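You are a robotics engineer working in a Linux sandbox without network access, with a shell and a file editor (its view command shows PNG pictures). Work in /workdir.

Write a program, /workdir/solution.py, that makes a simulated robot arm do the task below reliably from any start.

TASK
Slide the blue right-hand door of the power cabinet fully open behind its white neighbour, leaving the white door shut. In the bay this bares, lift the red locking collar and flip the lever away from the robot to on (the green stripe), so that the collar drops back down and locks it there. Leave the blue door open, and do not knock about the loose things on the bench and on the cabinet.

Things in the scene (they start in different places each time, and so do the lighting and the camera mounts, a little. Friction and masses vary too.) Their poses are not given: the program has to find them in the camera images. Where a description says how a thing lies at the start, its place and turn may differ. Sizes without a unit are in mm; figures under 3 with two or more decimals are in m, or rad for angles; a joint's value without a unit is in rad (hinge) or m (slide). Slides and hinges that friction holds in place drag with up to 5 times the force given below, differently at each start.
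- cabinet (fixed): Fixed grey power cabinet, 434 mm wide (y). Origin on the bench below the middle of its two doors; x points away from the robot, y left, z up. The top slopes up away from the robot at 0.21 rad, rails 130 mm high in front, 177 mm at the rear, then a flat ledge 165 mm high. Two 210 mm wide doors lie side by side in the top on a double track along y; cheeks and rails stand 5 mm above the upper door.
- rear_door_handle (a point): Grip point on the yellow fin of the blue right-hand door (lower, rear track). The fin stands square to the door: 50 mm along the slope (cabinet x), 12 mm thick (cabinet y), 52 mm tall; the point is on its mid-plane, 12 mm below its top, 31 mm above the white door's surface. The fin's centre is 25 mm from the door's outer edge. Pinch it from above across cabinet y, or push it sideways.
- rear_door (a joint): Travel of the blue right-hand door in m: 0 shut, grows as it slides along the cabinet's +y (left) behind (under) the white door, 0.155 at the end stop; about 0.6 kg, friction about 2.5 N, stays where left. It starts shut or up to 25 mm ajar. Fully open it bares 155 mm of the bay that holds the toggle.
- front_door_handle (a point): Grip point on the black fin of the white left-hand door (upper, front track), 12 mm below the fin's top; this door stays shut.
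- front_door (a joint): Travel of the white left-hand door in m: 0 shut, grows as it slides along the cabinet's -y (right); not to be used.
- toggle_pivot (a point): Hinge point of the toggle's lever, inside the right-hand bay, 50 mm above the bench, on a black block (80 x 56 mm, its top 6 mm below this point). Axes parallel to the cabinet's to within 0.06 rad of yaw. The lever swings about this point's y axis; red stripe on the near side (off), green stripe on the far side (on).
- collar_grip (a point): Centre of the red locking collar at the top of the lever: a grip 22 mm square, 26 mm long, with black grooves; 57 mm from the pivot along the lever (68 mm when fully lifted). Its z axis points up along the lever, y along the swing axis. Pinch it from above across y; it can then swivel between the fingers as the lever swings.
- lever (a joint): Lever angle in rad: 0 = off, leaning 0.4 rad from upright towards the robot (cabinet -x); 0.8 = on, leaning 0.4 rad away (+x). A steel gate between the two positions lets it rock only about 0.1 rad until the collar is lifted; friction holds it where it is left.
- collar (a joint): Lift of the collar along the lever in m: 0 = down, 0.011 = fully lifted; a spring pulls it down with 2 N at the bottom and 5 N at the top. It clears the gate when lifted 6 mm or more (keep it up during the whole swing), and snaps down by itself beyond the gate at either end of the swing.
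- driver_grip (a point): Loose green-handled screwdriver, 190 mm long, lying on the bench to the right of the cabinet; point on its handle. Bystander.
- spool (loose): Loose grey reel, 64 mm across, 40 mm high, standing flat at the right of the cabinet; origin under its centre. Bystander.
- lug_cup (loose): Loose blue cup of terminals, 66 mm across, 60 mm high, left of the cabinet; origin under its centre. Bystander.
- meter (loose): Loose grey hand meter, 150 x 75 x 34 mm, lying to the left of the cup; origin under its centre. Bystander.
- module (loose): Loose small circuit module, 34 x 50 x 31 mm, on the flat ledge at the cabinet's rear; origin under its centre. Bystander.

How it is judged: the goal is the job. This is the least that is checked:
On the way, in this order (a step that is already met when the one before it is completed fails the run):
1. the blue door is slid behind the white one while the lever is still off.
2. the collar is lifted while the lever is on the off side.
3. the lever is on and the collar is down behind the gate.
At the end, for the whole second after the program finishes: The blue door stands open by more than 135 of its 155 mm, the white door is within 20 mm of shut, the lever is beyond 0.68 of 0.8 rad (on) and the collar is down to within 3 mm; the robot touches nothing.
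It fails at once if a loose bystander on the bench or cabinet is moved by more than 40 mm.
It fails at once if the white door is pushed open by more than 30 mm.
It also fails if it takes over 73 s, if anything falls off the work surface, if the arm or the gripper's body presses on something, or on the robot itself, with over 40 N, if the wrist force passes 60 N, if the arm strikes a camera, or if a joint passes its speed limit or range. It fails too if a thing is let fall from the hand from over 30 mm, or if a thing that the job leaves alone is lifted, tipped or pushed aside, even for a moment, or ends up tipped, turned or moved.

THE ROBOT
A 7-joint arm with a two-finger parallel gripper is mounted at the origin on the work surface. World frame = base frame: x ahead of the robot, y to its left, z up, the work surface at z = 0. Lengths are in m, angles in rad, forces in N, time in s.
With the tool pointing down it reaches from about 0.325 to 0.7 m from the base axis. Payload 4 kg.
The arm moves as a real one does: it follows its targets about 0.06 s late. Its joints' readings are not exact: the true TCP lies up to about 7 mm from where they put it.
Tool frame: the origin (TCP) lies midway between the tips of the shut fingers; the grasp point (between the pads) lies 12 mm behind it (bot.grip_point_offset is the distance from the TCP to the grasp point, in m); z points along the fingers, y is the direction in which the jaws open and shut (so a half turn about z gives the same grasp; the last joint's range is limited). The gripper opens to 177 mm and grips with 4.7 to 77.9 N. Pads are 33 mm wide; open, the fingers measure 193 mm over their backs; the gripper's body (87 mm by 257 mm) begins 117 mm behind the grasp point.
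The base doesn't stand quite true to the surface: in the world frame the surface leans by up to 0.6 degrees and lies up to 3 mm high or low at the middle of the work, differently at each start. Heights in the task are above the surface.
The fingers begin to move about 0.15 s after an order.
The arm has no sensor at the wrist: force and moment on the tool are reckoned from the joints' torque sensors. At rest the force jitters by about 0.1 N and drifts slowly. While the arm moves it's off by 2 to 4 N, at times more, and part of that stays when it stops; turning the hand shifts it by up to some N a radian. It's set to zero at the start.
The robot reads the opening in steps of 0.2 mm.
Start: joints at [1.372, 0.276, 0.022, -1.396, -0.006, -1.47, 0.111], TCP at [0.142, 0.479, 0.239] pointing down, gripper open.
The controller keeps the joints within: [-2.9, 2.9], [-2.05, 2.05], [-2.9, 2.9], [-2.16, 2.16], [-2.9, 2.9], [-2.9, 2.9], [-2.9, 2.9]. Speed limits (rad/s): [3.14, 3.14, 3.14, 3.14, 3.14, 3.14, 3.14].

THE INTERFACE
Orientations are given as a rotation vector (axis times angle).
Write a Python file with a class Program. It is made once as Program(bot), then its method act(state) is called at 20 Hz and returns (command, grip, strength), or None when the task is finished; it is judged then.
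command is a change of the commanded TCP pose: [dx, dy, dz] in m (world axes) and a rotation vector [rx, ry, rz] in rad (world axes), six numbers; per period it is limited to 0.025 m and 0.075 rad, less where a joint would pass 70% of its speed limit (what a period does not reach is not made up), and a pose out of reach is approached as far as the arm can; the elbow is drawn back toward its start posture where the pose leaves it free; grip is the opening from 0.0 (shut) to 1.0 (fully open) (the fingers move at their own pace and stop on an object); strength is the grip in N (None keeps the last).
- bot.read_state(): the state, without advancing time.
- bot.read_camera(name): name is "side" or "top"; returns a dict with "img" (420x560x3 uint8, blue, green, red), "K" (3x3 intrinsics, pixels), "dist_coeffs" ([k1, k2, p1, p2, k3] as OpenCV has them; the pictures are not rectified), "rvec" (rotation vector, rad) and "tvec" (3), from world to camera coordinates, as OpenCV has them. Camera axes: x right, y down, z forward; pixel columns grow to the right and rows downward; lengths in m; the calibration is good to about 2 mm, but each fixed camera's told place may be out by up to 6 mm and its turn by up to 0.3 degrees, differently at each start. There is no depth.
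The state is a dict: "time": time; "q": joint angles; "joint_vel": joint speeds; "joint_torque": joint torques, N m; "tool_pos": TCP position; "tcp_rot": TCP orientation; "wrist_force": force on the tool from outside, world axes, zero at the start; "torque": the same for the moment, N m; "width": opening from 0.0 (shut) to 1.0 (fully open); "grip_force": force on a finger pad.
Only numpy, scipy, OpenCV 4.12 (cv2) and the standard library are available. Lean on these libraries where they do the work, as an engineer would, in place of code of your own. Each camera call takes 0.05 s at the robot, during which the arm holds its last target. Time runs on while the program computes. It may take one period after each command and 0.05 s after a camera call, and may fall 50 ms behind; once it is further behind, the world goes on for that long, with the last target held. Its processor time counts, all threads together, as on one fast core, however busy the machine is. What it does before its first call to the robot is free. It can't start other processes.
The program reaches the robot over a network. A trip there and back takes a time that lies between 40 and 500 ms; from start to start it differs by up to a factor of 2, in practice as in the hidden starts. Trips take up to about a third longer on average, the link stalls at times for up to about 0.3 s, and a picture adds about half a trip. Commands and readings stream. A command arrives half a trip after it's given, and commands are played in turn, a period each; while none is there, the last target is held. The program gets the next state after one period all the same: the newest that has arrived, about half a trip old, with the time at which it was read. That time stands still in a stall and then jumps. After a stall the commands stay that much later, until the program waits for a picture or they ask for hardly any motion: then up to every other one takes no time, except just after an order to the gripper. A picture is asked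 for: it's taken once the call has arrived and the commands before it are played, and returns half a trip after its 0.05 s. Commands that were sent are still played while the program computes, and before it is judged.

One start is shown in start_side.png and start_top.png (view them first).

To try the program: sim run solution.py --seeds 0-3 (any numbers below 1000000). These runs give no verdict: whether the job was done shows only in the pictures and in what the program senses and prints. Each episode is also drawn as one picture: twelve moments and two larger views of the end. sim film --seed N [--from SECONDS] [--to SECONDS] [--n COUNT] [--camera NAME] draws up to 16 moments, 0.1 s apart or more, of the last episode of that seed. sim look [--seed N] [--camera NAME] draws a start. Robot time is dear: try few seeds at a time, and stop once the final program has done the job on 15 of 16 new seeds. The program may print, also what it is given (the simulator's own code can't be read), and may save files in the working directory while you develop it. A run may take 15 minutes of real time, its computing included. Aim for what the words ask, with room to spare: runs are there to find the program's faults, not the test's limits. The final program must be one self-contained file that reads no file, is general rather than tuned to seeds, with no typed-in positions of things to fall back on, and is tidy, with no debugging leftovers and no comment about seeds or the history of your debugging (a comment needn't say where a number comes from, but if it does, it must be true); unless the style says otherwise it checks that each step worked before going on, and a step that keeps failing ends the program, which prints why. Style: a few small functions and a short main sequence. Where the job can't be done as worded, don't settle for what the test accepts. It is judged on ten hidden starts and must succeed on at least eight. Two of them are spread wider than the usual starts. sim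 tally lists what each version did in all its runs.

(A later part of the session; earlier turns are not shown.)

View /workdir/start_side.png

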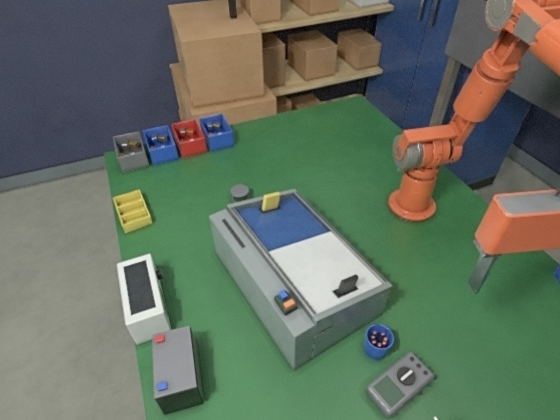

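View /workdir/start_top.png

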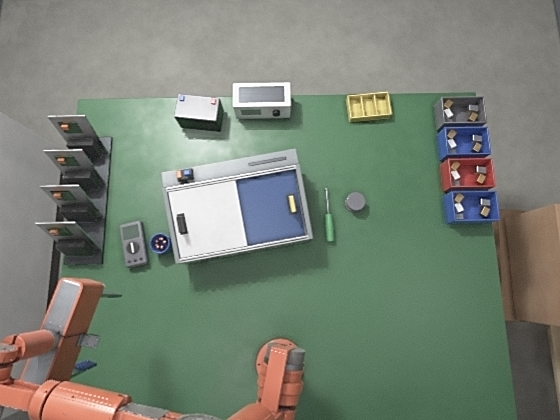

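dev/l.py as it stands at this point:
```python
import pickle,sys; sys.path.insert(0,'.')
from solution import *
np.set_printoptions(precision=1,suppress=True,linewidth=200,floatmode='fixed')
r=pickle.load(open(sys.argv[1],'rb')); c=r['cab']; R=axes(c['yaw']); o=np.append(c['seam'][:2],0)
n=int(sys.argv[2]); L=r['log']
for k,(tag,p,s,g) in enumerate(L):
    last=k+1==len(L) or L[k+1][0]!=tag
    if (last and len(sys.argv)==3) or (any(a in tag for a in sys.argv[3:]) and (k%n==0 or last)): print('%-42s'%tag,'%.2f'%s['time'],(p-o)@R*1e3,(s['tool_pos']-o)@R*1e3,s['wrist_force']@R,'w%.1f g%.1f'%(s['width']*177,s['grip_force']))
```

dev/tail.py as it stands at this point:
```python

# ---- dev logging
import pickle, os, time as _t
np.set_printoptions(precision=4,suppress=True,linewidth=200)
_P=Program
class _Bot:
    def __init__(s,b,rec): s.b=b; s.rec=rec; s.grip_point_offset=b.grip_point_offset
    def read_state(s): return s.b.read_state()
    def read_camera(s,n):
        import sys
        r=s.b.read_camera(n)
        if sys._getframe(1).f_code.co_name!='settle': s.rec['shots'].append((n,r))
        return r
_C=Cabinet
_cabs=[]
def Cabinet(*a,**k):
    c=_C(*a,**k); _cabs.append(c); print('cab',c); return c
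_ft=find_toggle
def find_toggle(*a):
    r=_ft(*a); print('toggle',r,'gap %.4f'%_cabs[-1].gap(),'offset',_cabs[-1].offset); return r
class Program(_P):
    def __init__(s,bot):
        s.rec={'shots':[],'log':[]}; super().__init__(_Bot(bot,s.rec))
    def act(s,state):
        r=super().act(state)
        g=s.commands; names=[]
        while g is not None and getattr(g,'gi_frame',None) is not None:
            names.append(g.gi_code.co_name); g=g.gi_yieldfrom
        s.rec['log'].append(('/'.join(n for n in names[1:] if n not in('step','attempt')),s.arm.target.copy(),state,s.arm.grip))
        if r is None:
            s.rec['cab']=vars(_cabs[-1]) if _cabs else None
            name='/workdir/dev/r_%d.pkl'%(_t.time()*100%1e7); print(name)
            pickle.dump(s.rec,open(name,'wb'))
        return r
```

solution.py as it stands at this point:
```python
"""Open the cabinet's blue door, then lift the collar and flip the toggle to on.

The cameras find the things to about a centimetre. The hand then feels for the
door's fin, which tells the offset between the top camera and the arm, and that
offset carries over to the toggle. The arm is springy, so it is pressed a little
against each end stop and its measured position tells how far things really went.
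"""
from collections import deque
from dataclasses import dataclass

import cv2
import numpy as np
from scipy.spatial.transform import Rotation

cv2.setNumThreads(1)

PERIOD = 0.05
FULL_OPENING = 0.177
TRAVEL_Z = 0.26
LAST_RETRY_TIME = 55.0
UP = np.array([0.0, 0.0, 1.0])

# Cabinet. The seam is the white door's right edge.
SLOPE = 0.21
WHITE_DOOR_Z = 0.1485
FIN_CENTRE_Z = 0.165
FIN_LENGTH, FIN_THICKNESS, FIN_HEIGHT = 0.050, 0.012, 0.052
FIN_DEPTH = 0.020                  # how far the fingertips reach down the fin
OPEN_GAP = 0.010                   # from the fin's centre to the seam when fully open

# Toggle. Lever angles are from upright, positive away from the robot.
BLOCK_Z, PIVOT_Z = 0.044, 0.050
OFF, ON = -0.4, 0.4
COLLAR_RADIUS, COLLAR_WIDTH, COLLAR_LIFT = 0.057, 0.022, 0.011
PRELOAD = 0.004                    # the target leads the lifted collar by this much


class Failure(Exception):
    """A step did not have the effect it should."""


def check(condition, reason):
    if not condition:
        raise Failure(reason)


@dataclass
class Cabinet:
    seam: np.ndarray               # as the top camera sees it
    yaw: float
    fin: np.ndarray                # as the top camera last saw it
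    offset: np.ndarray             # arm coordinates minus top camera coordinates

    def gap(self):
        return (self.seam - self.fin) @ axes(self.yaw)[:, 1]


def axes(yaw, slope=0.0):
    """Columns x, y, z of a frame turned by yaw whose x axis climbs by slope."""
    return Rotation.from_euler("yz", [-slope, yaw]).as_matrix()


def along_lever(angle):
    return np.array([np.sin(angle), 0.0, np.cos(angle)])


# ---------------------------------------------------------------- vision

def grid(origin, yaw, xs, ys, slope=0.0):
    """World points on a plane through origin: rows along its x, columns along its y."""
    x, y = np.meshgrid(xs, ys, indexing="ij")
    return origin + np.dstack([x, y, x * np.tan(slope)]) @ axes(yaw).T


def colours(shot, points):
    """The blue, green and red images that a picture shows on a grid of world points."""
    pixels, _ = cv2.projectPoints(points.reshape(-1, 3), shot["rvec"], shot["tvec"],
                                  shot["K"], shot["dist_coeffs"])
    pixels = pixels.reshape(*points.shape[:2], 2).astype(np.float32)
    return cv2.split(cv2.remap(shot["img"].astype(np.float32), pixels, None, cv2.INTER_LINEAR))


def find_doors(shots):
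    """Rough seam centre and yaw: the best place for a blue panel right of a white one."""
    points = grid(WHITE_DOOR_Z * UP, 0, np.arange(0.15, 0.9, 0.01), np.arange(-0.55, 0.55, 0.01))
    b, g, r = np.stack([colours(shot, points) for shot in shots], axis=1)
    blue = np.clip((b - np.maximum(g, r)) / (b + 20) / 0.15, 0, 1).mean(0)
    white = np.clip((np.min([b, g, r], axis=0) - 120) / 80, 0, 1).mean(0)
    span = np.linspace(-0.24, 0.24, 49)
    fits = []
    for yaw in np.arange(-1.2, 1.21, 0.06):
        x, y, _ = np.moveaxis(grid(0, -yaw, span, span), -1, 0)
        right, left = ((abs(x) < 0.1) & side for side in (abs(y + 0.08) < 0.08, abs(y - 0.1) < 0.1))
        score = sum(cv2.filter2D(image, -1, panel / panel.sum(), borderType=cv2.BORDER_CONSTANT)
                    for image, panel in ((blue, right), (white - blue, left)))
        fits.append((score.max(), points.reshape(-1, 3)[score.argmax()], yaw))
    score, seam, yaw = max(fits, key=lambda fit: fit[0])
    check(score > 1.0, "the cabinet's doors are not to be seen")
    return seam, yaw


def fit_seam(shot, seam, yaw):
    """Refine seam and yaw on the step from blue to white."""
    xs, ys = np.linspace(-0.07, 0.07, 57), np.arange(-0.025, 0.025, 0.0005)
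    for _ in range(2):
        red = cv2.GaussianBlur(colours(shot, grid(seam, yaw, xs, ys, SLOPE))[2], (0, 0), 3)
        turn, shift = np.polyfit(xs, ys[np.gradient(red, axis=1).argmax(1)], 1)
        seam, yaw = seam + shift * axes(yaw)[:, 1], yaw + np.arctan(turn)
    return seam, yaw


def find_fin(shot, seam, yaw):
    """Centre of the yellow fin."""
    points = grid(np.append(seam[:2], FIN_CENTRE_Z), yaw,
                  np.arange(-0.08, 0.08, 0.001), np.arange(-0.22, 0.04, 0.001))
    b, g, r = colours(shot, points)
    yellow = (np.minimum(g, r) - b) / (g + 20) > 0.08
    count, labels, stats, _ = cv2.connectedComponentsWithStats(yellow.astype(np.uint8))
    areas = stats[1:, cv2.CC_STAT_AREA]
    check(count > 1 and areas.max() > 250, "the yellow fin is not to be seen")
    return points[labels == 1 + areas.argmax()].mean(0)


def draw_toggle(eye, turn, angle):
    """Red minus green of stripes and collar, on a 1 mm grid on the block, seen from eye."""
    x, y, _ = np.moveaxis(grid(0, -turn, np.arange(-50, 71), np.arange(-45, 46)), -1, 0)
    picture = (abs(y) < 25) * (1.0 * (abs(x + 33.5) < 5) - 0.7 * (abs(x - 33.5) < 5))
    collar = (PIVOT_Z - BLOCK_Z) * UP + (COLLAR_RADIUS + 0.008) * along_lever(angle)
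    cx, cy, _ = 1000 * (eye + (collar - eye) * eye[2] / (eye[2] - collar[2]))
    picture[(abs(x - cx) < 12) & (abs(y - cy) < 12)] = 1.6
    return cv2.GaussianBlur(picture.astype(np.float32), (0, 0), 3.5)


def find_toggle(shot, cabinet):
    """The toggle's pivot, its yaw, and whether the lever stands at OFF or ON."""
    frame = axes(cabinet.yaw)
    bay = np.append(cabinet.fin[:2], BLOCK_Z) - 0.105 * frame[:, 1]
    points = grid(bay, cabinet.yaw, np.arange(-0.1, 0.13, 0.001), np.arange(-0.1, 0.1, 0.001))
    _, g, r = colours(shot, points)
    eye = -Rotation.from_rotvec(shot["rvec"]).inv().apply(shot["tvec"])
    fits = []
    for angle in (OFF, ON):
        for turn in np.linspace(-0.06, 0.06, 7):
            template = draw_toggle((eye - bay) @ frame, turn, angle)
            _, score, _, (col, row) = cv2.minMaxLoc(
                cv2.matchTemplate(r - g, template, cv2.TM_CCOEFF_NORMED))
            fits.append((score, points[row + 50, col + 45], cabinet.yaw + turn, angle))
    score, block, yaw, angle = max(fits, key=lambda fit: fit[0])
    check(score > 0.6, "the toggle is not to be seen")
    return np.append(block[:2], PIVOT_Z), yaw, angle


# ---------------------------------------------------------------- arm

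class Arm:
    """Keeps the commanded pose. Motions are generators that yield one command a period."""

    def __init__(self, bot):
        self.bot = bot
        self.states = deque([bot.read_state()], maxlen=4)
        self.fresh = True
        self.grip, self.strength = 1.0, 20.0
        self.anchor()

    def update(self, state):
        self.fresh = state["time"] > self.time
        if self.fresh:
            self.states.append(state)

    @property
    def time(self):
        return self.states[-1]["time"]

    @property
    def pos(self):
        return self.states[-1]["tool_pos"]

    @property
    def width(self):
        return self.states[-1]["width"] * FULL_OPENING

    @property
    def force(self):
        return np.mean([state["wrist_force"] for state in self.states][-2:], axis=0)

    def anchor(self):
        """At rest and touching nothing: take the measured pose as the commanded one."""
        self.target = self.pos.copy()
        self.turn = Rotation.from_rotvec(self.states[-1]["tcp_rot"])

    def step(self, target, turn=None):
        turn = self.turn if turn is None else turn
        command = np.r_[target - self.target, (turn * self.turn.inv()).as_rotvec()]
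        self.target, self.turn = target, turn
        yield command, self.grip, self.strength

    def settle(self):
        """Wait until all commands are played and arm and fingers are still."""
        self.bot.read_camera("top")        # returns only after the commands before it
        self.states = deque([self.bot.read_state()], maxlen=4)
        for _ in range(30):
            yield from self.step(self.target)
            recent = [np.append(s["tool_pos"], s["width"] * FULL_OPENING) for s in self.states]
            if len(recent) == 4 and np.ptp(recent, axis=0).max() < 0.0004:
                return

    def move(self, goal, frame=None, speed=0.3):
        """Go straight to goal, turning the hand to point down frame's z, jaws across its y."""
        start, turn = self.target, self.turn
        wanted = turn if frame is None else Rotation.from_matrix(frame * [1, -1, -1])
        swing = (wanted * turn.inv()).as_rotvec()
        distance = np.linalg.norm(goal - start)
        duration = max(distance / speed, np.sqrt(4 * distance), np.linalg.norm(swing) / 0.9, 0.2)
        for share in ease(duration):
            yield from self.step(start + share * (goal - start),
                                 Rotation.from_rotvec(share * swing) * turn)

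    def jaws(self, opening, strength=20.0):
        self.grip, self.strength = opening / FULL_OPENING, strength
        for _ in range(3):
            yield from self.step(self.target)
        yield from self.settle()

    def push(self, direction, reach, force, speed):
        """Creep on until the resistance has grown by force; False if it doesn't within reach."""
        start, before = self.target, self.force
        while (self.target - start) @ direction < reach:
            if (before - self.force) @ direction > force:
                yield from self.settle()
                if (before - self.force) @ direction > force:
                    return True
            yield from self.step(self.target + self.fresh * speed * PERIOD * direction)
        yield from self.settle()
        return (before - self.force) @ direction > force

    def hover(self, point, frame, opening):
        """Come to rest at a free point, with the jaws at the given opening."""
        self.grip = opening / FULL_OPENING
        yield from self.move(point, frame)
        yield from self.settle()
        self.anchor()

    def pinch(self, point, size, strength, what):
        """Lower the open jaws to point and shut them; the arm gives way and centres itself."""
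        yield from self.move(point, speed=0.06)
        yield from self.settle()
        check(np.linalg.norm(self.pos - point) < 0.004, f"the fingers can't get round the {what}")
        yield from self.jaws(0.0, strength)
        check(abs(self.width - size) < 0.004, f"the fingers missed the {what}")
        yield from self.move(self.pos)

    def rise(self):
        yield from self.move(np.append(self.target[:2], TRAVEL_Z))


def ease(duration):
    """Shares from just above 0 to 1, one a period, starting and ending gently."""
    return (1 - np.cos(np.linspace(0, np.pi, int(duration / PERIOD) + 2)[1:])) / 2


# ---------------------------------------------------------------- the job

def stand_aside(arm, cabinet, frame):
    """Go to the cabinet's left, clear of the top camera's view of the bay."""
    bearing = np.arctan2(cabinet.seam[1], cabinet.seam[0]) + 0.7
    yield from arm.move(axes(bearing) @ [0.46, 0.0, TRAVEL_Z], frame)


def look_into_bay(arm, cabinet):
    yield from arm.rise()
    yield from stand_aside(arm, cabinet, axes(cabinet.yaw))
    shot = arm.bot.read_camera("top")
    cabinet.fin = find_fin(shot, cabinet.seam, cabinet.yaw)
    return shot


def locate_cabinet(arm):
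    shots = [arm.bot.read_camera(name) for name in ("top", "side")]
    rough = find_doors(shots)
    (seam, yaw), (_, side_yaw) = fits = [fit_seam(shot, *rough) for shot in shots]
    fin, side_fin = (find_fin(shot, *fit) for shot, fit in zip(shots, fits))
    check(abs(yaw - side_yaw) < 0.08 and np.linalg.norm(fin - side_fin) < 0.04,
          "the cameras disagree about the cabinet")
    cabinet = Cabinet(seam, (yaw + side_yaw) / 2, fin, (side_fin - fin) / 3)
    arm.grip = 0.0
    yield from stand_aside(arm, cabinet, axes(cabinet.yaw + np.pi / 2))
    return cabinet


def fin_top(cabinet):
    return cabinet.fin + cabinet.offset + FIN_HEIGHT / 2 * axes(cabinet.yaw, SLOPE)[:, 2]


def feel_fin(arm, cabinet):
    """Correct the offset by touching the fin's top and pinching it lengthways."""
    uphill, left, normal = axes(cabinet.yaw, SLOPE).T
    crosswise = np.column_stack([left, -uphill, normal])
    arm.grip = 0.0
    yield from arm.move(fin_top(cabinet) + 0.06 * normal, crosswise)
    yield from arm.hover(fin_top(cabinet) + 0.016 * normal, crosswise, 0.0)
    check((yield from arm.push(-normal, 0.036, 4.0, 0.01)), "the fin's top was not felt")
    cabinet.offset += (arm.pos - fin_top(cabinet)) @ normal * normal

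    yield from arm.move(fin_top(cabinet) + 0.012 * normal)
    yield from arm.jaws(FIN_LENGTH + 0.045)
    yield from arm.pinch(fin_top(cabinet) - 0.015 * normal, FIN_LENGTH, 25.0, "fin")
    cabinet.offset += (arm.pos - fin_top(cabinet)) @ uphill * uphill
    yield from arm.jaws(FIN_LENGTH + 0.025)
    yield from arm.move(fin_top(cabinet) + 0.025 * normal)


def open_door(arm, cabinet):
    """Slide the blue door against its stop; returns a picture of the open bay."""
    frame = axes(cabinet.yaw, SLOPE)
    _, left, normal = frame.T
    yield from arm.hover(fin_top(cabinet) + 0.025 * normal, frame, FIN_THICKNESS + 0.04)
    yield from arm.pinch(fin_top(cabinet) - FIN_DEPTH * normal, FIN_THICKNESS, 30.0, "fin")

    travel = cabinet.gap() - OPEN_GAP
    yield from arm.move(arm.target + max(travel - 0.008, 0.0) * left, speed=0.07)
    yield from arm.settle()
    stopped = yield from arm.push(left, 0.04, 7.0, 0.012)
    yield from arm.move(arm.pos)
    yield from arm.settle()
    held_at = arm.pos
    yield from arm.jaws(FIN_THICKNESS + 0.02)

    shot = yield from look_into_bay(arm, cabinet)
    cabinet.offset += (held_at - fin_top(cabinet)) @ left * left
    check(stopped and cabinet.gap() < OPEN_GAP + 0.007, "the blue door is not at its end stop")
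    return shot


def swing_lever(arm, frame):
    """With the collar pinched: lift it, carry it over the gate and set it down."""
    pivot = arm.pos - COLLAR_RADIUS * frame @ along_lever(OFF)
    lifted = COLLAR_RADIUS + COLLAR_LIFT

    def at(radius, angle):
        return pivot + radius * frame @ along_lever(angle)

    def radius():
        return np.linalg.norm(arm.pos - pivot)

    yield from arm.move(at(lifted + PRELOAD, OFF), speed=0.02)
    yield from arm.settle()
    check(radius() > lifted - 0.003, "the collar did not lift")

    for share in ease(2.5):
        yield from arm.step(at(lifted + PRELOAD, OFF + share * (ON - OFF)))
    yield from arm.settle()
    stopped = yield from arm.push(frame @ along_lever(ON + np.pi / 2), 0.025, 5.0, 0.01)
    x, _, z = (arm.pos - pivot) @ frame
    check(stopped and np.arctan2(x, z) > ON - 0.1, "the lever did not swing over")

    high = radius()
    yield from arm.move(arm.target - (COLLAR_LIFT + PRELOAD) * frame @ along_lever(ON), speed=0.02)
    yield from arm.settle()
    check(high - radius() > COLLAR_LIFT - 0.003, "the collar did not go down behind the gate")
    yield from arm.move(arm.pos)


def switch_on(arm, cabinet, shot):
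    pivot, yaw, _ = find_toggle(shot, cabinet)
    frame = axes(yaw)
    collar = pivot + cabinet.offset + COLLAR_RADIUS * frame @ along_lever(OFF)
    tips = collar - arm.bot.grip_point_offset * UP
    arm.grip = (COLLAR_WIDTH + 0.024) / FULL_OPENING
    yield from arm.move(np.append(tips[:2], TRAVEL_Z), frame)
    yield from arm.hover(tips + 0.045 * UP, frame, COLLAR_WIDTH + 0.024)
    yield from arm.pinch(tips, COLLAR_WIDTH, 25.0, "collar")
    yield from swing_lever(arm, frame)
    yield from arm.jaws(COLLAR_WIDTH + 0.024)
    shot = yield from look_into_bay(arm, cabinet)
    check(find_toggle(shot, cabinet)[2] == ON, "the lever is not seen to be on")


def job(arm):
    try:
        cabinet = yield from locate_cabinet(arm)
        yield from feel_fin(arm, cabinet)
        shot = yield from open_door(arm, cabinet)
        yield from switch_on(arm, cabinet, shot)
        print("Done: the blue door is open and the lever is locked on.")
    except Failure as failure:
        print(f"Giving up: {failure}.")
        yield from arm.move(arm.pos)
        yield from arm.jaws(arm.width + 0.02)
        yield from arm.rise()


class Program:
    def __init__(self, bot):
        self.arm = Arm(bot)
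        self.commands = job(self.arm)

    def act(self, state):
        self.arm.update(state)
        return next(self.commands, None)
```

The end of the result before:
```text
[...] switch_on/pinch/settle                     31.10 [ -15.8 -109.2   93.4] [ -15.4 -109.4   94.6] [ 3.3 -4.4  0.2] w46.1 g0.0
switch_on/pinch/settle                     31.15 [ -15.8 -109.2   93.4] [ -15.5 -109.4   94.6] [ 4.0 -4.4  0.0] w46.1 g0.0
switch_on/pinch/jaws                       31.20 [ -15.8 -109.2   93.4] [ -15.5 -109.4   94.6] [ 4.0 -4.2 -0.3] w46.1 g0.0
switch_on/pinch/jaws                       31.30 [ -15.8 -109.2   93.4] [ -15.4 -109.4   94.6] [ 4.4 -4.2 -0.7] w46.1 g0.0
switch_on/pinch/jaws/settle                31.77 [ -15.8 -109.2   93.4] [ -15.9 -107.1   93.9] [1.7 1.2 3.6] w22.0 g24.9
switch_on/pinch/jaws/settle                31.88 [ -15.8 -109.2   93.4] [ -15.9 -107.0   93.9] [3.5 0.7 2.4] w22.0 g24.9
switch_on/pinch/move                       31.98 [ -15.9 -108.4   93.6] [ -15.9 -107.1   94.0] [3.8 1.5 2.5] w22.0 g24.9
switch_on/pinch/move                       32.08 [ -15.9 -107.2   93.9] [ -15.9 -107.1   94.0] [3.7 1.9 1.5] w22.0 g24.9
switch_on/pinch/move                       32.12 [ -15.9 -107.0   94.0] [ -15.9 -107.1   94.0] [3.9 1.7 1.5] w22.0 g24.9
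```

```bash
cd /workdir; python3 - <<'E'
s=open('solution.py').read()
def rep(a,b):
    global s
    assert s.count(a)==1,(s.count(a),a)
    s=s.replace(a,b)
rep('OPEN_GAP = 0.010  ','OPEN_GAP = 0.008  ')
rep('''COLLAR_RADIUS, COLLAR_WIDTH, COLLAR_LIFT = 0.057, 0.022, 0.011
PRELOAD = 0.004                    # the target leads the lifted collar by this much
''','''COLLAR_RADIUS, COLLAR_WIDTH = 0.057, 0.022
GATE_HEIGHT, GATE_ANGLE = 0.006, 0.25
CARRY_LIFT = 0.010                 # clear of the gate, short of the collar's top stop
SWING_LEAD = 0.005                 # how far the springy arm trails its target in the swing
''')
rep('''    """The toggle's pivot, its yaw, and whether the lever stands at OFF or ON."""''','''    """The toggle's pivot, its yaw and the lever's angle."""''')
rep('''    for angle in (OFF, ON):
        for turn in np.linspace(-0.06, 0.06, 7):''','''    for angle in np.linspace(OFF, ON, 9):
        for turn in np.linspace(-0.06, 0.06, 5):''')
a=s.index('    def hover('); b=s.index('def ease(')
s=s[:a]+'''    def drag(self, path, force, what):
        """Follow a path of targets, giving up if the resistance grows by more than force."""
        before, heading = self.force, path[-1] - path[0]
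        for target in path:
            resistance = (before - self.force) @ heading / np.linalg.norm(heading)
            check(resistance < force, f"the {what} is blocked")
            yield from self.step(target)
        yield from self.settle()

    def hover(self, point, frame, opening):
        """Come to rest at a free point, from above, with the jaws at the given opening."""
        self.grip = opening / FULL_OPENING
        if np.linalg.norm(point - self.target) > 0.05:
            yield from self.move(np.append(point[:2], TRAVEL_Z), frame)
        for _ in range(3):
            yield from self.move(point, frame, speed=0.15)
            yield from self.settle()
            self.anchor()
            if np.linalg.norm(self.pos - point) < 0.003:
                return
        raise Failure("the arm can't reach its place")

    def pinch(self, point, size, what):
        """Lower the open jaws to point and shut them; the arm gives way and centres itself."""
        yield from self.move(point, speed=0.06)
        yield from self.settle()
        check(np.linalg.norm(self.pos - point) < 0.005, f"the fingers can't get round the {what}")
        yield from self.jaws(0.0)
        check(abs(self.width - size) < 0.004, f"the fingers missed the {what}")
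        yield from self.move(self.pos)

    def let_go(self):
        """Take the load off the arm, open the jaws a little and rise clear of the cabinet."""
        yield from self.move(self.pos)
        yield from self.jaws(self.width + 0.02)
        yield from self.move(np.append(self.target[:2], TRAVEL_Z))


'''+s[b:]
rep("self.grip, self.strength = 1.0, 20.0","self.grip = 1.0")
rep("yield command, self.grip, self.strength","yield command, self.grip, GRIP_FORCE")
rep('''    def jaws(self, opening, strength=20.0):
        self.grip, self.strength = opening / FULL_OPENING, strength
''','''    def jaws(self, opening):
        self.grip = min(opening / FULL_OPENING, 1.0)
''')
rep("TRAVEL_Z = 0.26\n","GRIP_FORCE = 20.0\nTRAVEL_Z = 0.25\n")
a=s.index('def stand_aside(')
s=s[:a]+'''def stand_aside(arm, cabinet, yaw):
    """Go to the cabinet's left, clear of the top camera's view of the bay."""
    bearing = np.arctan2(cabinet.seam[1], cabinet.seam[0]) + 0.7
    yield from arm.move(axes(bearing) @ [0.46, 0.0, TRAVEL_Z], axes(yaw))


def look_into_bay(arm, cabinet):
    yield from stand_aside(arm, cabinet, cabinet.yaw)
    cabinet.shot = arm.bot.read_camera("top")
    cabinet.fin = find_fin(cabinet.shot, cabinet.seam, cabinet.yaw)


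def locate_cabinet(arm):
    """Find the cabinet in both cameras and bring the hand up beside it."""
    shots = [arm.bot.read_camera(name) for name in ("top", "side")]
    rough = find_doors(shots)
    (seam, yaw), (_, side_yaw) = fits = [fit_seam(shot, *rough) for shot in shots]
    fin, side_fin = (find_fin(shot, *fit) for shot, fit in zip(shots, fits))
    check(abs(yaw - side_yaw) < 0.08 and np.linalg.norm(fin - side_fin) < 0.04,
          "the cameras disagree about the cabinet")
    cabinet = Cabinet(seam, (yaw + side_yaw) / 2, fin, offset=(side_fin - fin) / 3)
    yield from stand_aside(arm, cabinet, cabinet.yaw + np.pi / 2)
    return cabinet


def feel_fin(arm, cabinet):
    """Correct the offset by touching the fin's top and pinching it lengthways."""
    uphill, left, normal = axes(cabinet.yaw, SLOPE).T
    crosswise = np.column_stack([left, -uphill, normal])
    yield from arm.hover(cabinet.fin_top() + 0.016 * normal, crosswise, 0.0)
    check((yield from arm.push(-normal, 0.034, 4.0, 0.008)), "the fin's top was not felt")
    cabinet.offset += (arm.pos - cabinet.fin_top()) @ normal * normal

    yield from arm.move(cabinet.fin_top() + 0.012 * normal)
    yield from arm.jaws(FIN_LENGTH + 0.045)
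    yield from arm.pinch(cabinet.fin_top() - 0.015 * normal, FIN_LENGTH, "fin")
    cabinet.offset += (arm.pos - cabinet.fin_top()) @ uphill * uphill
    yield from arm.jaws(FIN_LENGTH + 0.025)
    yield from arm.move(cabinet.fin_top() + 0.025 * normal)


def open_door(arm, cabinet):
    """Slide the blue door against its stop, where the fin tells the offset's sideways part."""
    frame = axes(cabinet.yaw, SLOPE)
    _, left, normal = frame.T
    yield from arm.hover(cabinet.fin_top() + 0.025 * normal, frame, FIN_THICKNESS + 0.04)
    yield from arm.pinch(cabinet.fin_top() - FIN_DEPTH * normal, FIN_THICKNESS, "fin")

    travel = max(cabinet.gap() - OPEN_GAP, 0.002)
    yield from arm.drag(arm.target + np.outer(ease(2.5), travel * left), 30.0, "blue door")
    check((yield from arm.push(left, 0.04, 7.0, 0.012)), "the blue door's end stop was not felt")
    held_at = arm.pos
    yield from arm.let_go()

    yield from look_into_bay(arm, cabinet)
    cabinet.offset += (held_at - cabinet.fin_top()) @ left * left
    check(cabinet.is_open(), "the blue door is not fully open")


def swing_lever(arm, frame, angle, radius):
    """With the collar pinched at this angle and radius: lift it, swing it, set it down."""
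    pivot = arm.pos - radius * frame @ along_lever(angle)

    def lift():
        return np.linalg.norm(arm.pos - pivot) - COLLAR_RADIUS

    for _ in range(3):
        if lift() < CARRY_LIFT - 0.0007:
            yield from arm.move(arm.target + (CARRY_LIFT - lift()) * frame @ along_lever(angle),
                                speed=0.02)
            yield from arm.settle()
    check(lift() > GATE_HEIGHT + 0.002, "the collar did not lift")

    shares = ease(3.0)
    arc = np.array([along_lever(angle + share * (ON - angle)) for share in shares])
    path = (COLLAR_RADIUS + CARRY_LIFT) * (arc - along_lever(angle))
    path[:, 0] += SWING_LEAD * np.minimum(np.arange(len(shares)) * PERIOD / 0.5, 1.0)
    yield from arm.drag(arm.target + path @ frame.T, 22.0, "lever")
    stopped = yield from arm.push(frame[:, 0], 0.02, 5.0, 0.008)
    x, _, z = (arm.pos - pivot) @ frame
    check(stopped and np.arctan2(x, z) > ON - 0.08, "the lever did not reach its on stop")

    carried = lift()
    yield from arm.move(arm.pos + 0.003 * frame[:, 0] - CARRY_LIFT * frame @ along_lever(ON),
                        speed=0.02)
    yield from arm.settle()
    check(carried - lift() > GATE_HEIGHT, "the collar did not go down behind the gate")


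def switch_on(arm, cabinet):
    """Pinch the collar where the last picture shows it and flip the lever."""
    pivot, yaw, angle = find_toggle(cabinet.shot, cabinet)
    frame = axes(yaw)
    radius = COLLAR_RADIUS + (GATE_HEIGHT if abs(angle) < GATE_ANGLE else 0.0)
    collar = pivot + cabinet.offset + radius * frame @ along_lever(angle)
    tips = collar - arm.bot.grip_point_offset * UP
    yield from arm.hover(tips + 0.04 * UP, frame, COLLAR_WIDTH + 0.03)
    yield from arm.pinch(tips, COLLAR_WIDTH, "collar")
    yield from swing_lever(arm, frame, angle, radius)
    yield from arm.let_go()

    yield from look_into_bay(arm, cabinet)
    check(find_toggle(cabinet.shot, cabinet)[2] > GATE_ANGLE, "the lever is not seen to be on")


def attempt(step, arm, *known):
    """Run a step; if it fails, let go, look again and repeat it while tries and time last."""
    for tries_left in (2, 1, 0):
        try:
            return (yield from step(arm, *known))
        except Failure as failure:
            print(f"{step.__name__} failed: {failure}.")
            yield from arm.settle()
            yield from arm.let_go()
            if not tries_left or arm.time > LAST_RETRY_TIME:
                raise
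        if known:
            yield from look_into_bay(arm, *known)


def job(arm):
    try:
        cabinet = yield from attempt(locate_cabinet, arm)
        for step in (feel_fin, open_door, switch_on):
            yield from attempt(step, arm, cabinet)
        check(cabinet.is_open(), "the blue door has not stayed open")
        print("Done: the blue door is open and the lever is locked on.")
    except Failure as failure:
        print(f"Giving up: {failure}.")


class Program:
    def __init__(self, bot):
        self.arm = Arm(bot)
        self.commands = job(self.arm)

    def act(self, state):
        self.arm.update(state)
        return next(self.commands, None)
'''
rep('''    offset: np.ndarray             # arm coordinates minus top camera coordinates

    def gap(self):
        return (self.seam - self.fin) @ axes(self.yaw)[:, 1]
''','''    offset: np.ndarray             # arm coordinates minus top camera coordinates
    shot: dict = None              # the last picture of the bay

    def fin_top(self):
        """Middle of the fin's top face, in arm coordinates."""
        return self.fin + self.offset + FIN_HEIGHT / 2 * axes(self.yaw, SLOPE)[:, 2]

    def gap(self):
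        return (self.seam - self.fin) @ axes(self.yaw)[:, 1]

    def is_open(self):
        return self.gap() < OPEN_GAP + 0.007
''')
open('solution.py','w').write(s)
E
cat > dev/tail.py <<'E'

# ---- dev logging
import pickle, os, time as _t
np.set_printoptions(precision=4,suppress=True,linewidth=200)
_P=Program
class _Bot:
    def __init__(s,b,rec): s.b=b; s.rec=rec; s.grip_point_offset=b.grip_point_offset
    def read_state(s): return s.b.read_state()
    def read_camera(s,n):
        import sys
        r=s.b.read_camera(n)
        if sys._getframe(1).f_code.co_name!='settle': s.rec['shots'].append((n,r))
        return r
_C=Cabinet
_cabs=[]
def Cabinet(*a,**k):
    c=_C(*a,**k); _cabs.append(c); print('cab',c.seam,'%.3f'%c.yaw,c.fin,c.offset); return c
_ft=find_toggle
def find_toggle(*a):
    r=_ft(*a); c=_cabs[-1]; print('toggle',(r[0]-c.fin)@axes(c.yaw),'%.2f %.2f'%(r[1]-c.yaw,r[2]),'gap %.4f'%c.gap(),'offset',c.offset); return r
class Program(_P):
    def __init__(s,bot):
        s.rec={'shots':[],'log':[]}; super().__init__(_Bot(bot,s.rec))
    def act(s,state):
        r=super().act(state)
        g=s.commands; names=[]
        while g is not None and getattr(g,'gi_frame',None) is not None:
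            names.append(g.gi_code.co_name); g=g.gi_yieldfrom
        s.rec['log'].append(('/'.join(n for n in names[1:] if n not in('step','attempt')),s.arm.target.copy(),state,s.arm.grip))
        if r is None:
            s.rec['cab']=vars(_cabs[-1]) if _cabs else None
            name='/workdir/dev/r_%d.pkl'%(_t.time()*100%1e7); print(name)
            pickle.dump(s.rec,open(name,'wb'))
        return r
E
cat solution.py dev/tail.py > dev/run.py; sim run dev/run.py --seeds 6,8 || sim run dev/run.py --seeds 6; for f in $(ls -t dev/r_*.pkl|head -2); do echo $f; python3 dev/l.py $f 2; done
```

```text
seed 6: ran (47.06 s, 1.46 s of it while the program computed)
  peaks (forces smoothed over 0.04 s; joint_speed as a share of its limit): {'wrist_N': 19.84, 'joint_speed': 0.62}
  printed:
    cab [ 0.64   -0.1174  0.1485] 0.076 [ 0.6409 -0.2707  0.165 ] [-0.001  -0.0016 -0.    ]
    toggle [ 0.02  -0.104 -0.115] 0.03 -0.40 gap 0.0074 offset [0.0054 0.0049 0.0008]
    toggle [ 0.02  -0.104 -0.115] 0.00 0.30 gap 0.0075 offset [0.0054 0.0049 0.0008]
    Done: the blue door is open and the lever is locked on.
    /workdir/dev/r_2377885.pkl
seed 8: ran (51.69 s, 1.03 s of it while the program computed)
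  peaks (forces smoothed over 0.04 s; joint_speed as a share of its limit): {'wrist_N': 24.67, 'joint_speed': 0.5}
  printed:
    cab [0.4197 0.2005 0.1485] 0.583 [0.509  0.0655 0.165 ] [-0.0026 -0.0045  0.    ]
    toggle [ 0.015 -0.112 -0.115] -0.03 -0.40 gap 0.0070 offset [ 0.002   0.0072 -0.0002]
    toggle [ 0.016 -0.111 -0.115] 0.00 0.30 gap 0.0070 offset [ 0.002   0.0072 -0.0002]
    Done: the blue door is open and the lever is locked on.
    /workdir/dev/r_2379080.pkl
seed 6 drawn, picture: /workdir/pics/film_6_6.png
seed 8 drawn, picture: /workdir/pics/film_6_8.png
2 run
dev/r_2379080.pkl
locate_cabinet/stand_aside/move            2.56 [-71.5 309.1 250.0] [-73.4 342.2 244.7] [2.2 2.1 0.6] w177.0 g0.0
feel_fin/hover/move                        4.60 [ -13.3 -164.2  206.1] [ -15.6 -166.9  252.6] [ 1.2 -0.6 -0.3] w0.4 g0.0
feel_fin/hover/settle                      5.32 [ -13.3 -164.2  206.1] [ -10.2 -165.7  210.3] [ 3.2 -2.6 -0.2] w0.4 g0.0
feel_fin/hover/move                        5.57 [ -13.3 -164.2  206.1] [ -10.7 -165.8  209.8] [ 3.9 -0.8  0.1] w0.4 g0.0
feel_fin/hover/settle                      6.28 [ -13.3 -164.2  206.1] [ -13.7 -164.5  205.4] [ 2.1 -3.3 -1.0] w0.4 g0.0
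feel_fin/push                              8.98 [  -9.2 -164.5  184.3] [  -9.9 -164.6  188.4] [3.9 0.1 2.6] w0.4 g1.2
feel_fin/push/settle                       9.71 [  -9.2 -164.5  184.3] [  -9.8 -164.6  188.1] [-4.3  4.8 19.5] w0.4 g10.6
feel_fin/move                              10.01 [ -11.9 -164.2  199.9] [  -9.8 -164.6  188.1] [-4.5  5.1 19.3] w0.4 g10.6
feel_fin/jaws                              10.16 [ -11.9 -164.2  199.9] [  -9.8 -164.6  188.2] [-4.3  4.6 16.6] w0.4 g9.2
feel_fin/jaws/settle                       11.27 [ -11.9 -164.2  199.9] [ -11.8 -164.3  200.2] [ 3.8 -0.8 -1.7] w94.9 g0.0
feel_fin/pinch/move                        11.77 [  -6.3 -164.2  173.5] [ -11.2 -164.4  200.6] [ 2.3 -1.4 -1.5] w94.9 g0.0
feel_fin/pinch/settle                      12.47 [  -6.3 -164.2  173.5] [  -6.3 -164.3  173.9] [ 4.1 -1.3  0.6] w94.9 g0.0
feel_fin/pinch/jaws                        12.62 [  -6.3 -164.2  173.5] [  -6.3 -164.3  173.8] [ 4.1 -1.6  0.4] w94.9 g0.0
feel_fin/pinch/jaws/settle                 13.44 [  -6.3 -164.2  173.5] [   3.6 -164.2  175.2] [ 25.2  -4.1 -10.7] w49.8 g20.0
feel_fin/pinch/move                        13.69 [   3.6 -164.2  175.2] [   3.6 -164.2  175.2] [ 24.1  -5.2 -10.1] w49.8 g20.0
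feel_fin/jaws                              13.84 [   3.6 -164.2  175.2] [   3.6 -164.2  175.2] [22.6 -5.2 -9.0] w49.8 g20.0
feel_fin/jaws/settle                       14.62 [   3.6 -164.2  175.2] [   2.1 -163.8  174.8] [ 5.3 -1.3 -1.6] w74.9 g0.0
feel_fin/move                              15.07 [  -4.8 -164.2  214.7] [   3.6 -164.1  175.2] [ 2.7 -2.0 -2.8] w75.1 g0.0
open_door/hover/move                       16.82 [  -4.8 -164.2  214.7] [  -5.0 -165.2  216.7] [ 0.1  1.2 -0.3] w52.0 g0.0
open_door/hover/settle                     17.58 [  -4.8 -164.2  214.7] [  -4.7 -164.6  215.4] [ 0.8  3.9 -1.7] w52.0 g0.0
open_door/pinch/move                       18.38 [   4.5 -164.2  170.7] [  -0.9 -164.1  196.8] [ 1.3  3.2 -1.8] w52.0 g0.0
open_door/pinch/settle                     19.09 [   4.5 -164.2  170.7] [   4.4 -164.1  170.3] [-0.3  4.7 -1.0] w52.0 g0.0
open_door/pinch/jaws                       19.24 [   4.5 -164.2  170.7] [   4.4 -163.9  170.3] [-0.3  4.7 -1.0] w52.0 g0.0
open_door/pinch/jaws/settle                20.01 [   4.5 -164.2  170.7] [   4.7 -158.9  169.1] [-4.2 15.7  5.1] w11.9 g20.0
open_door/pinch/move                       20.26 [   4.8 -158.9  169.1] [   4.8 -158.9  169.1] [-4.9 13.7  4.8] w11.9 g20.0
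open_door/drag                             22.81 [  4.8  -5.0 169.1] [  4.1 -26.4 169.5] [ 0.3 -8.6  1.9] w12.1 g20.3
open_door/drag/settle                      23.52 [  4.8  -5.0 169.1] [  4.0 -13.1 169.5] [ 1.7 -7.7  1.2] w12.1 g20.2
open_door/push                             25.23 [  4.8  15.4 169.1] [  3.9  -2.1 169.5] [  2.8 -15.0  -0.5] w12.3 g20.3
open_door/push/settle                      25.94 [  4.8  15.4 169.1] [  4.0  -2.0 169.5] [  2.4 -22.4  -3.1] w12.5 g20.3
open_door/let_go/move                      26.24 [  3.9  -2.0 169.5] [  3.9  -2.1 169.5] [  2.6 -22.2  -3.5] w12.5 g20.3
open_door/let_go/jaws                      26.39 [  3.9  -2.0 169.5] [  3.9  -2.1 169.6] [  4.1 -20.0  -4.0] w12.3 g20.3
open_door/let_go/jaws/settle               27.76 [  3.9  -2.0 169.5] [  3.7  -1.2 169.1] [ 0.9  3.0 -1.3] w32.5 g0.0
open_door/let_go/move                      28.36 [  3.9  -2.0 250.0] [  3.9  -1.7 180.5] [ 0.8  3.1 -2.3] w32.5 g0.0
open_door/look_into_bay/stand_aside/move   29.51 [-71.5 309.1 250.0] [-45.9 203.0 250.8] [-0.1  2.7  0.3] w32.5 g0.0
switch_on/hover/move                       32.55 [   0.4 -113.4  130.8] [   1.3 -111.7  203.5] [ 0.2  2.6 -0.3] w52.0 g0.0
switch_on/hover/settle                     33.32 [   0.4 -113.4  130.8] [   0.6 -112.8  130.7] [ 1.2  3.6 -0.5] w52.0 g0.0
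switch_on/pinch/move                       34.02 [   0.4 -113.4   90.8] [   0.4 -113.2  119.0] [ 0.4  3.6 -0.4] w52.0 g0.0
switch_on/pinch/settle                     34.73 [   0.4 -113.4   90.8] [   0.1 -113.6   90.5] [ 1.8  4.0 -0.3] w52.0 g0.0
switch_on/pinch/jaws                       34.88 [   0.4 -113.4   90.8] [   0.1 -113.6   90.6] [ 1.6  4.0 -0.3] w52.0 g0.0
switch_on/pinch/jaws/settle                35.58 [   0.4 -113.4   90.8] [  -0.3 -112.2   90.0] [2.7 5.6 1.9] w22.2 g19.9
switch_on/pinch/move                       35.83 [  -0.3 -112.1   90.0] [  -0.2 -112.1   90.0] [2.2 5.1 0.1] w22.0 g19.9
switch_on/swing_lever/move                 36.38 [  -4.2 -111.9   99.2] [  -0.2 -112.1   90.1] [ 3.0  6.2 -4.0] w22.2 g19.9
switch_on/swing_lever/settle               37.10 [  -4.2 -111.9   99.2] [  -3.9 -112.0   98.4] [ 4.9  5.0 -2.6] w22.2 g19.9
switch_on/swing_lever/move                 37.35 [  -4.5 -111.9  100.0] [  -3.9 -112.0   98.4] [ 5.0  5.0 -2.8] w22.2 g19.9
switch_on/swing_lever/settle               38.06 [  -4.5 -111.9  100.0] [  -4.2 -112.0   99.3] [ 3.5  7.0 -4.3] w22.2 g19.9
switch_on/swing_lever/drag                 41.11 [  52.7 -113.7  100.0] [  44.7 -112.8  100.3] [-6.5  8.8 -2.7] w22.0 g20.0
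switch_on/swing_lever/drag/settle          41.82 [  52.7 -113.7  100.0] [  47.1 -112.9   99.3] [-6.7  7.8 -5.0] w22.0 g20.0
switch_on/swing_lever/push                 43.22 [  63.9 -114.0  100.0] [  51.3 -113.0   98.8] [-11.5   7.9   0.8] w22.0 g20.0
switch_on/swing_lever/push/settle          43.93 [  63.9 -114.0  100.0] [  51.7 -113.1   98.3] [-16.5   9.9   2.4] w22.0 g20.0
switch_on/swing_lever/move                 44.83 [  50.8 -113.0   89.1] [  48.9 -112.8   92.7] [-10.5   9.0   2.2] w22.0 g20.0
switch_on/swing_lever/settle               45.54 [  50.8 -113.0   89.1] [  47.8 -112.8   90.4] [-9.0  9.3 11.5] w22.0 g20.0
switch_on/let_go/move                      45.79 [  47.8 -112.9   90.4] [  47.8 -112.9   90.4] [-9.0  9.4 11.6] w22.0 g20.0
switch_on/let_go/jaws                      45.94 [  47.8 -112.9   90.4] [  47.8 -112.9   90.4] [-9.1  9.2 11.7] w22.0 g20.0
switch_on/let_go/jaws/settle               47.16 [  47.8 -112.9   90.4] [  47.9 -113.2   90.2] [ 2.6  3.7 -0.4] w42.0 g0.0
switch_on/let_go/move                      47.96 [  47.8 -112.9  250.0] [  46.2 -111.7  155.4] [ 1.7  2.9 -0.9] w42.0 g0.0
switch_on/look_into_bay/stand_aside/move   49.46 [-71.5 309.1 250.0] [-46.1 217.5 251.3] [ 3.4  4.3 -2.5] w42.0 g0.0
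                                           49.51 [-71.5 309.1 250.0] [-51.9 234.8 251.3] [1.0 3.5 0.1] w42.0 g0.0
dev/r_2377885.pkl
locate_cabinet/stand_aside/move            2.62 [-213.5  362.7  250.0] [-242.6  393.5  250.4] [-0.9  0.7  1.4] w177.0 g0.0
feel_fin/hover/move                        4.93 [ -20.7 -154.5  206.1] [ -17.7 -154.4  237.8] [-1.7  0.1  2.3] w0.4 g0.0
feel_fin/hover/settle                      5.56 [ -20.7 -154.5  206.1] [ -17.9 -154.6  207.4] [-3.0 -0.0  1.5] w0.4 g0.0
feel_fin/hover/move                        5.81 [ -20.7 -154.5  206.1] [ -18.1 -154.8  207.6] [-2.2  0.5  1.4] w0.4 g0.0
feel_fin/hover/settle                      6.29 [ -20.7 -154.5  206.1] [ -20.9 -154.9  206.4] [-0.5  2.1  0.8] w0.4 g0.0
feel_fin/push                              8.74 [ -16.8 -154.9  187.2] [ -17.3 -154.7  189.9] [-3.3  2.9  4.7] w0.4 g1.8
feel_fin/push/settle                       9.22 [ -16.8 -154.9  187.2] [ -17.2 -154.7  189.8] [-6.3  4.3 10.8] w0.4 g5.2
feel_fin/move                              9.47 [ -19.7 -154.5  201.6] [ -17.2 -154.7  189.8] [-6.1  3.5 10.6] w0.4 g5.2
feel_fin/jaws                              9.62 [ -19.7 -154.5  201.6] [ -18.7 -153.9  191.2] [-2.8 -1.0 -1.4] w0.4 g0.0
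feel_fin/jaws/settle                       10.60 [ -19.7 -154.5  201.6] [ -19.1 -154.5  201.9] [-2.7  1.2  1.0] w94.9 g0.0
feel_fin/pinch/move                        11.10 [ -14.1 -154.5  175.2] [ -17.5 -155.1  195.7] [-2.9 -0.4  1.0] w94.9 g0.0
feel_fin/pinch/settle                      11.63 [ -14.1 -154.5  175.2] [ -14.1 -154.6  175.3] [-1.8 -0.5  0.4] w94.9 g0.0
feel_fin/pinch/jaws                        11.78 [ -14.1 -154.5  175.2] [ -13.9 -154.3  175.2] [-1.5 -0.5  1.2] w94.9 g0.0
feel_fin/pinch/jaws/settle                 12.40 [ -14.1 -154.5  175.2] [  -7.2 -153.6  176.0] [ 7.0 -5.3  0.0] w49.8 g20.0
feel_fin/pinch/move                        12.65 [  -7.2 -153.7  176.0] [  -7.2 -153.7  176.0] [ 6.7 -4.9  1.1] w49.8 g20.0
feel_fin/jaws                              12.80 [  -7.2 -153.7  176.0] [  -7.1 -153.7  175.9] [-1.0 -2.3  4.0] w49.8 g19.9
feel_fin/jaws/settle                       13.78 [  -7.2 -153.7  176.0] [  -7.0 -152.6  175.1] [-1.9 -1.7  0.8] w75.1 g0.0
feel_fin/move                              14.23 [ -15.7 -154.5  215.7] [  -9.2 -153.2  185.0] [-0.9 -0.6 -0.9] w75.1 g0.0
open_door/hover/move                       15.98 [ -15.7 -154.5  215.7] [ -16.3 -156.1  219.3] [ 1.3 -2.3 -0.0] w52.0 g0.0
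open_door/hover/settle                     17.37 [ -15.7 -154.5  215.7] [ -15.7 -154.4  215.4] [ 0.3 -1.2 -0.1] w52.0 g0.0
open_door/pinch/move                       18.12 [  -6.3 -154.5  171.7] [ -12.0 -154.7  203.2] [-0.2 -1.6  2.4] w52.0 g0.0
open_door/pinch/settle                     18.75 [  -6.3 -154.5  171.7] [  -6.3 -154.5  172.0] [ 0.1 -2.8  1.5] w52.0 g0.0
open_door/pinch/jaws                       18.90 [  -6.3 -154.5  171.7] [  -6.2 -154.5  172.0] [ 0.2 -3.1  0.9] w52.0 g0.0
open_door/pinch/jaws/settle                19.48 [  -6.3 -154.5  171.7] [  -5.5 -148.5  170.1] [-4.5  5.1  9.5] w11.9 g20.0
open_door/pinch/move                       19.73 [  -5.5 -148.5  170.1] [  -5.5 -148.5  170.1] [-4.2  2.8  8.0] w11.9 g20.0
open_door/drag                             22.28 [ -5.5  -3.5 170.1] [ -5.6 -21.7 170.6] [  2.6 -14.0   0.9] w12.1 g20.3
open_door/drag/settle                      22.77 [ -5.5  -3.5 170.1] [ -5.6 -16.9 170.6] [  1.4 -13.1  -0.6] w12.1 g20.3
open_door/push                             24.47 [ -5.5  16.9 170.1] [ -5.6  -3.0 170.6] [  4.8 -20.1  -0.9] w12.3 g20.4
open_door/push/settle                      24.95 [ -5.5  16.9 170.1] [ -5.6  -3.0 170.6] [  6.0 -23.3  -2.6] w12.3 g20.4
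open_door/let_go/move                      25.25 [ -5.6  -3.0 170.6] [ -5.6  -3.0 170.6] [  6.0 -23.3  -2.5] w12.3 g20.4
open_door/let_go/jaws                      25.40 [ -5.6  -3.0 170.6] [ -5.6  -3.1 170.6] [ 4.7 -6.3 -0.5] w12.1 g20.0
open_door/let_go/jaws/settle               26.02 [ -5.6  -3.0 170.6] [ -6.5  -2.5 170.6] [-0.2 -3.4  1.1] w32.3 g0.0
open_door/let_go/move                      26.62 [ -5.6  -3.0 250.0] [ -5.3  -1.3 208.6] [-0.8 -2.5  0.4] w32.3 g0.0
open_door/look_into_bay/stand_aside/move   28.07 [-213.5  362.7  250.0] [-192.0  328.8  252.0] [-0.4 -1.8  1.1] w32.3 g0.0
switch_on/hover/move                       31.38 [  -6.6 -107.6  131.8] [  -5.9 -107.7  163.3] [ 0.1 -3.2  0.7] w52.0 g0.0
switch_on/hover/settle                     31.85 [  -6.6 -107.6  131.8] [  -6.1 -107.8  132.7] [-0.5 -1.6 -0.9] w52.0 g0.0
switch_on/pinch/move                       32.55 [  -6.6 -107.6   91.8] [  -6.5 -106.6  105.7] [-0.7 -1.2  0.6] w52.0 g0.0
switch_on/pinch/settle                     33.02 [  -6.6 -107.6   91.8] [  -7.0 -107.6   91.2] [ 1.4 -0.9  0.1] w52.0 g0.0
switch_on/pinch/jaws                       33.17 [  -6.6 -107.6   91.8] [  -7.1 -107.6   91.2] [ 1.0 -0.5 -0.8] w52.0 g0.0
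switch_on/pinch/jaws/settle                33.70 [  -6.6 -107.6   91.8] [  -7.2 -107.4   90.8] [-1.0 -0.4  2.3] w22.4 g20.0
switch_on/pinch/move                       33.95 [  -7.2 -107.3   90.9] [  -7.2 -107.4   90.8] [-0.4 -1.7  5.5] w22.4 g20.0
switch_on/swing_lever/move                 34.50 [ -11.0 -107.4  100.1] [  -7.7 -107.3   92.0] [ 3.6 -3.4 -1.1] w22.4 g20.0
switch_on/swing_lever/settle               34.98 [ -11.0 -107.4  100.1] [ -10.8 -107.3   99.3] [ 1.8 -3.6 -5.3] w22.4 g20.0
switch_on/swing_lever/drag                 38.02 [  46.1 -105.7  100.1] [  38.1 -107.4   99.8] [-7.8 -0.7 -0.5] w22.4 g19.9
switch_on/swing_lever/drag/settle          38.51 [  46.1 -105.7  100.1] [  39.3 -107.3   99.4] [-8.3 -0.6 -1.3] w22.4 g19.9
switch_on/swing_lever/push                 39.51 [  54.1 -105.4  100.1] [  43.7 -107.5   99.4] [-13.8   0.9   0.4] w22.4 g19.9
switch_on/swing_lever/push/settle          39.98 [  54.1 -105.4  100.1] [  44.0 -107.5   99.3] [-16.3   1.4   1.7] w22.4 g19.9
switch_on/swing_lever/move                 40.78 [  43.1 -107.6   90.1] [  40.2 -107.3   91.2] [-7.7  0.1  5.5] w22.4 g19.9
switch_on/swing_lever/settle               41.27 [  43.1 -107.6   90.1] [  40.2 -107.3   91.2] [-6.6  0.6  8.9] w22.4 g20.0
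switch_on/let_go/move                      41.52 [  40.2 -107.3   91.2] [  40.2 -107.3   91.2] [-6.7  0.6  8.8] w22.4 g20.0
switch_on/let_go/jaws                      41.67 [  40.2 -107.3   91.2] [  40.0 -107.3   91.4] [-3.7 -1.3  6.9] w22.4 g20.0
switch_on/let_go/jaws/settle               42.39 [  40.2 -107.3   91.2] [  40.5 -106.9   90.5] [-0.3 -2.0  0.2] w42.4 g0.0
switch_on/let_go/move                      43.19 [  40.2 -107.3  250.0] [  39.3 -108.6  207.6] [ 0.4 -2.2  1.7] w42.4 g0.0
switch_on/look_into_bay/stand_aside/move   44.99 [-213.5  362.7  250.0] [-179.5  299.3  250.6] [ 0.4 -1.8  0.1] w42.4 g0.0
                                           45.04 [-213.5  362.7  250.0] [-186.6  312.5  250.6] [-0.0 -2.5 -0.0] w42.4 g0.0
```

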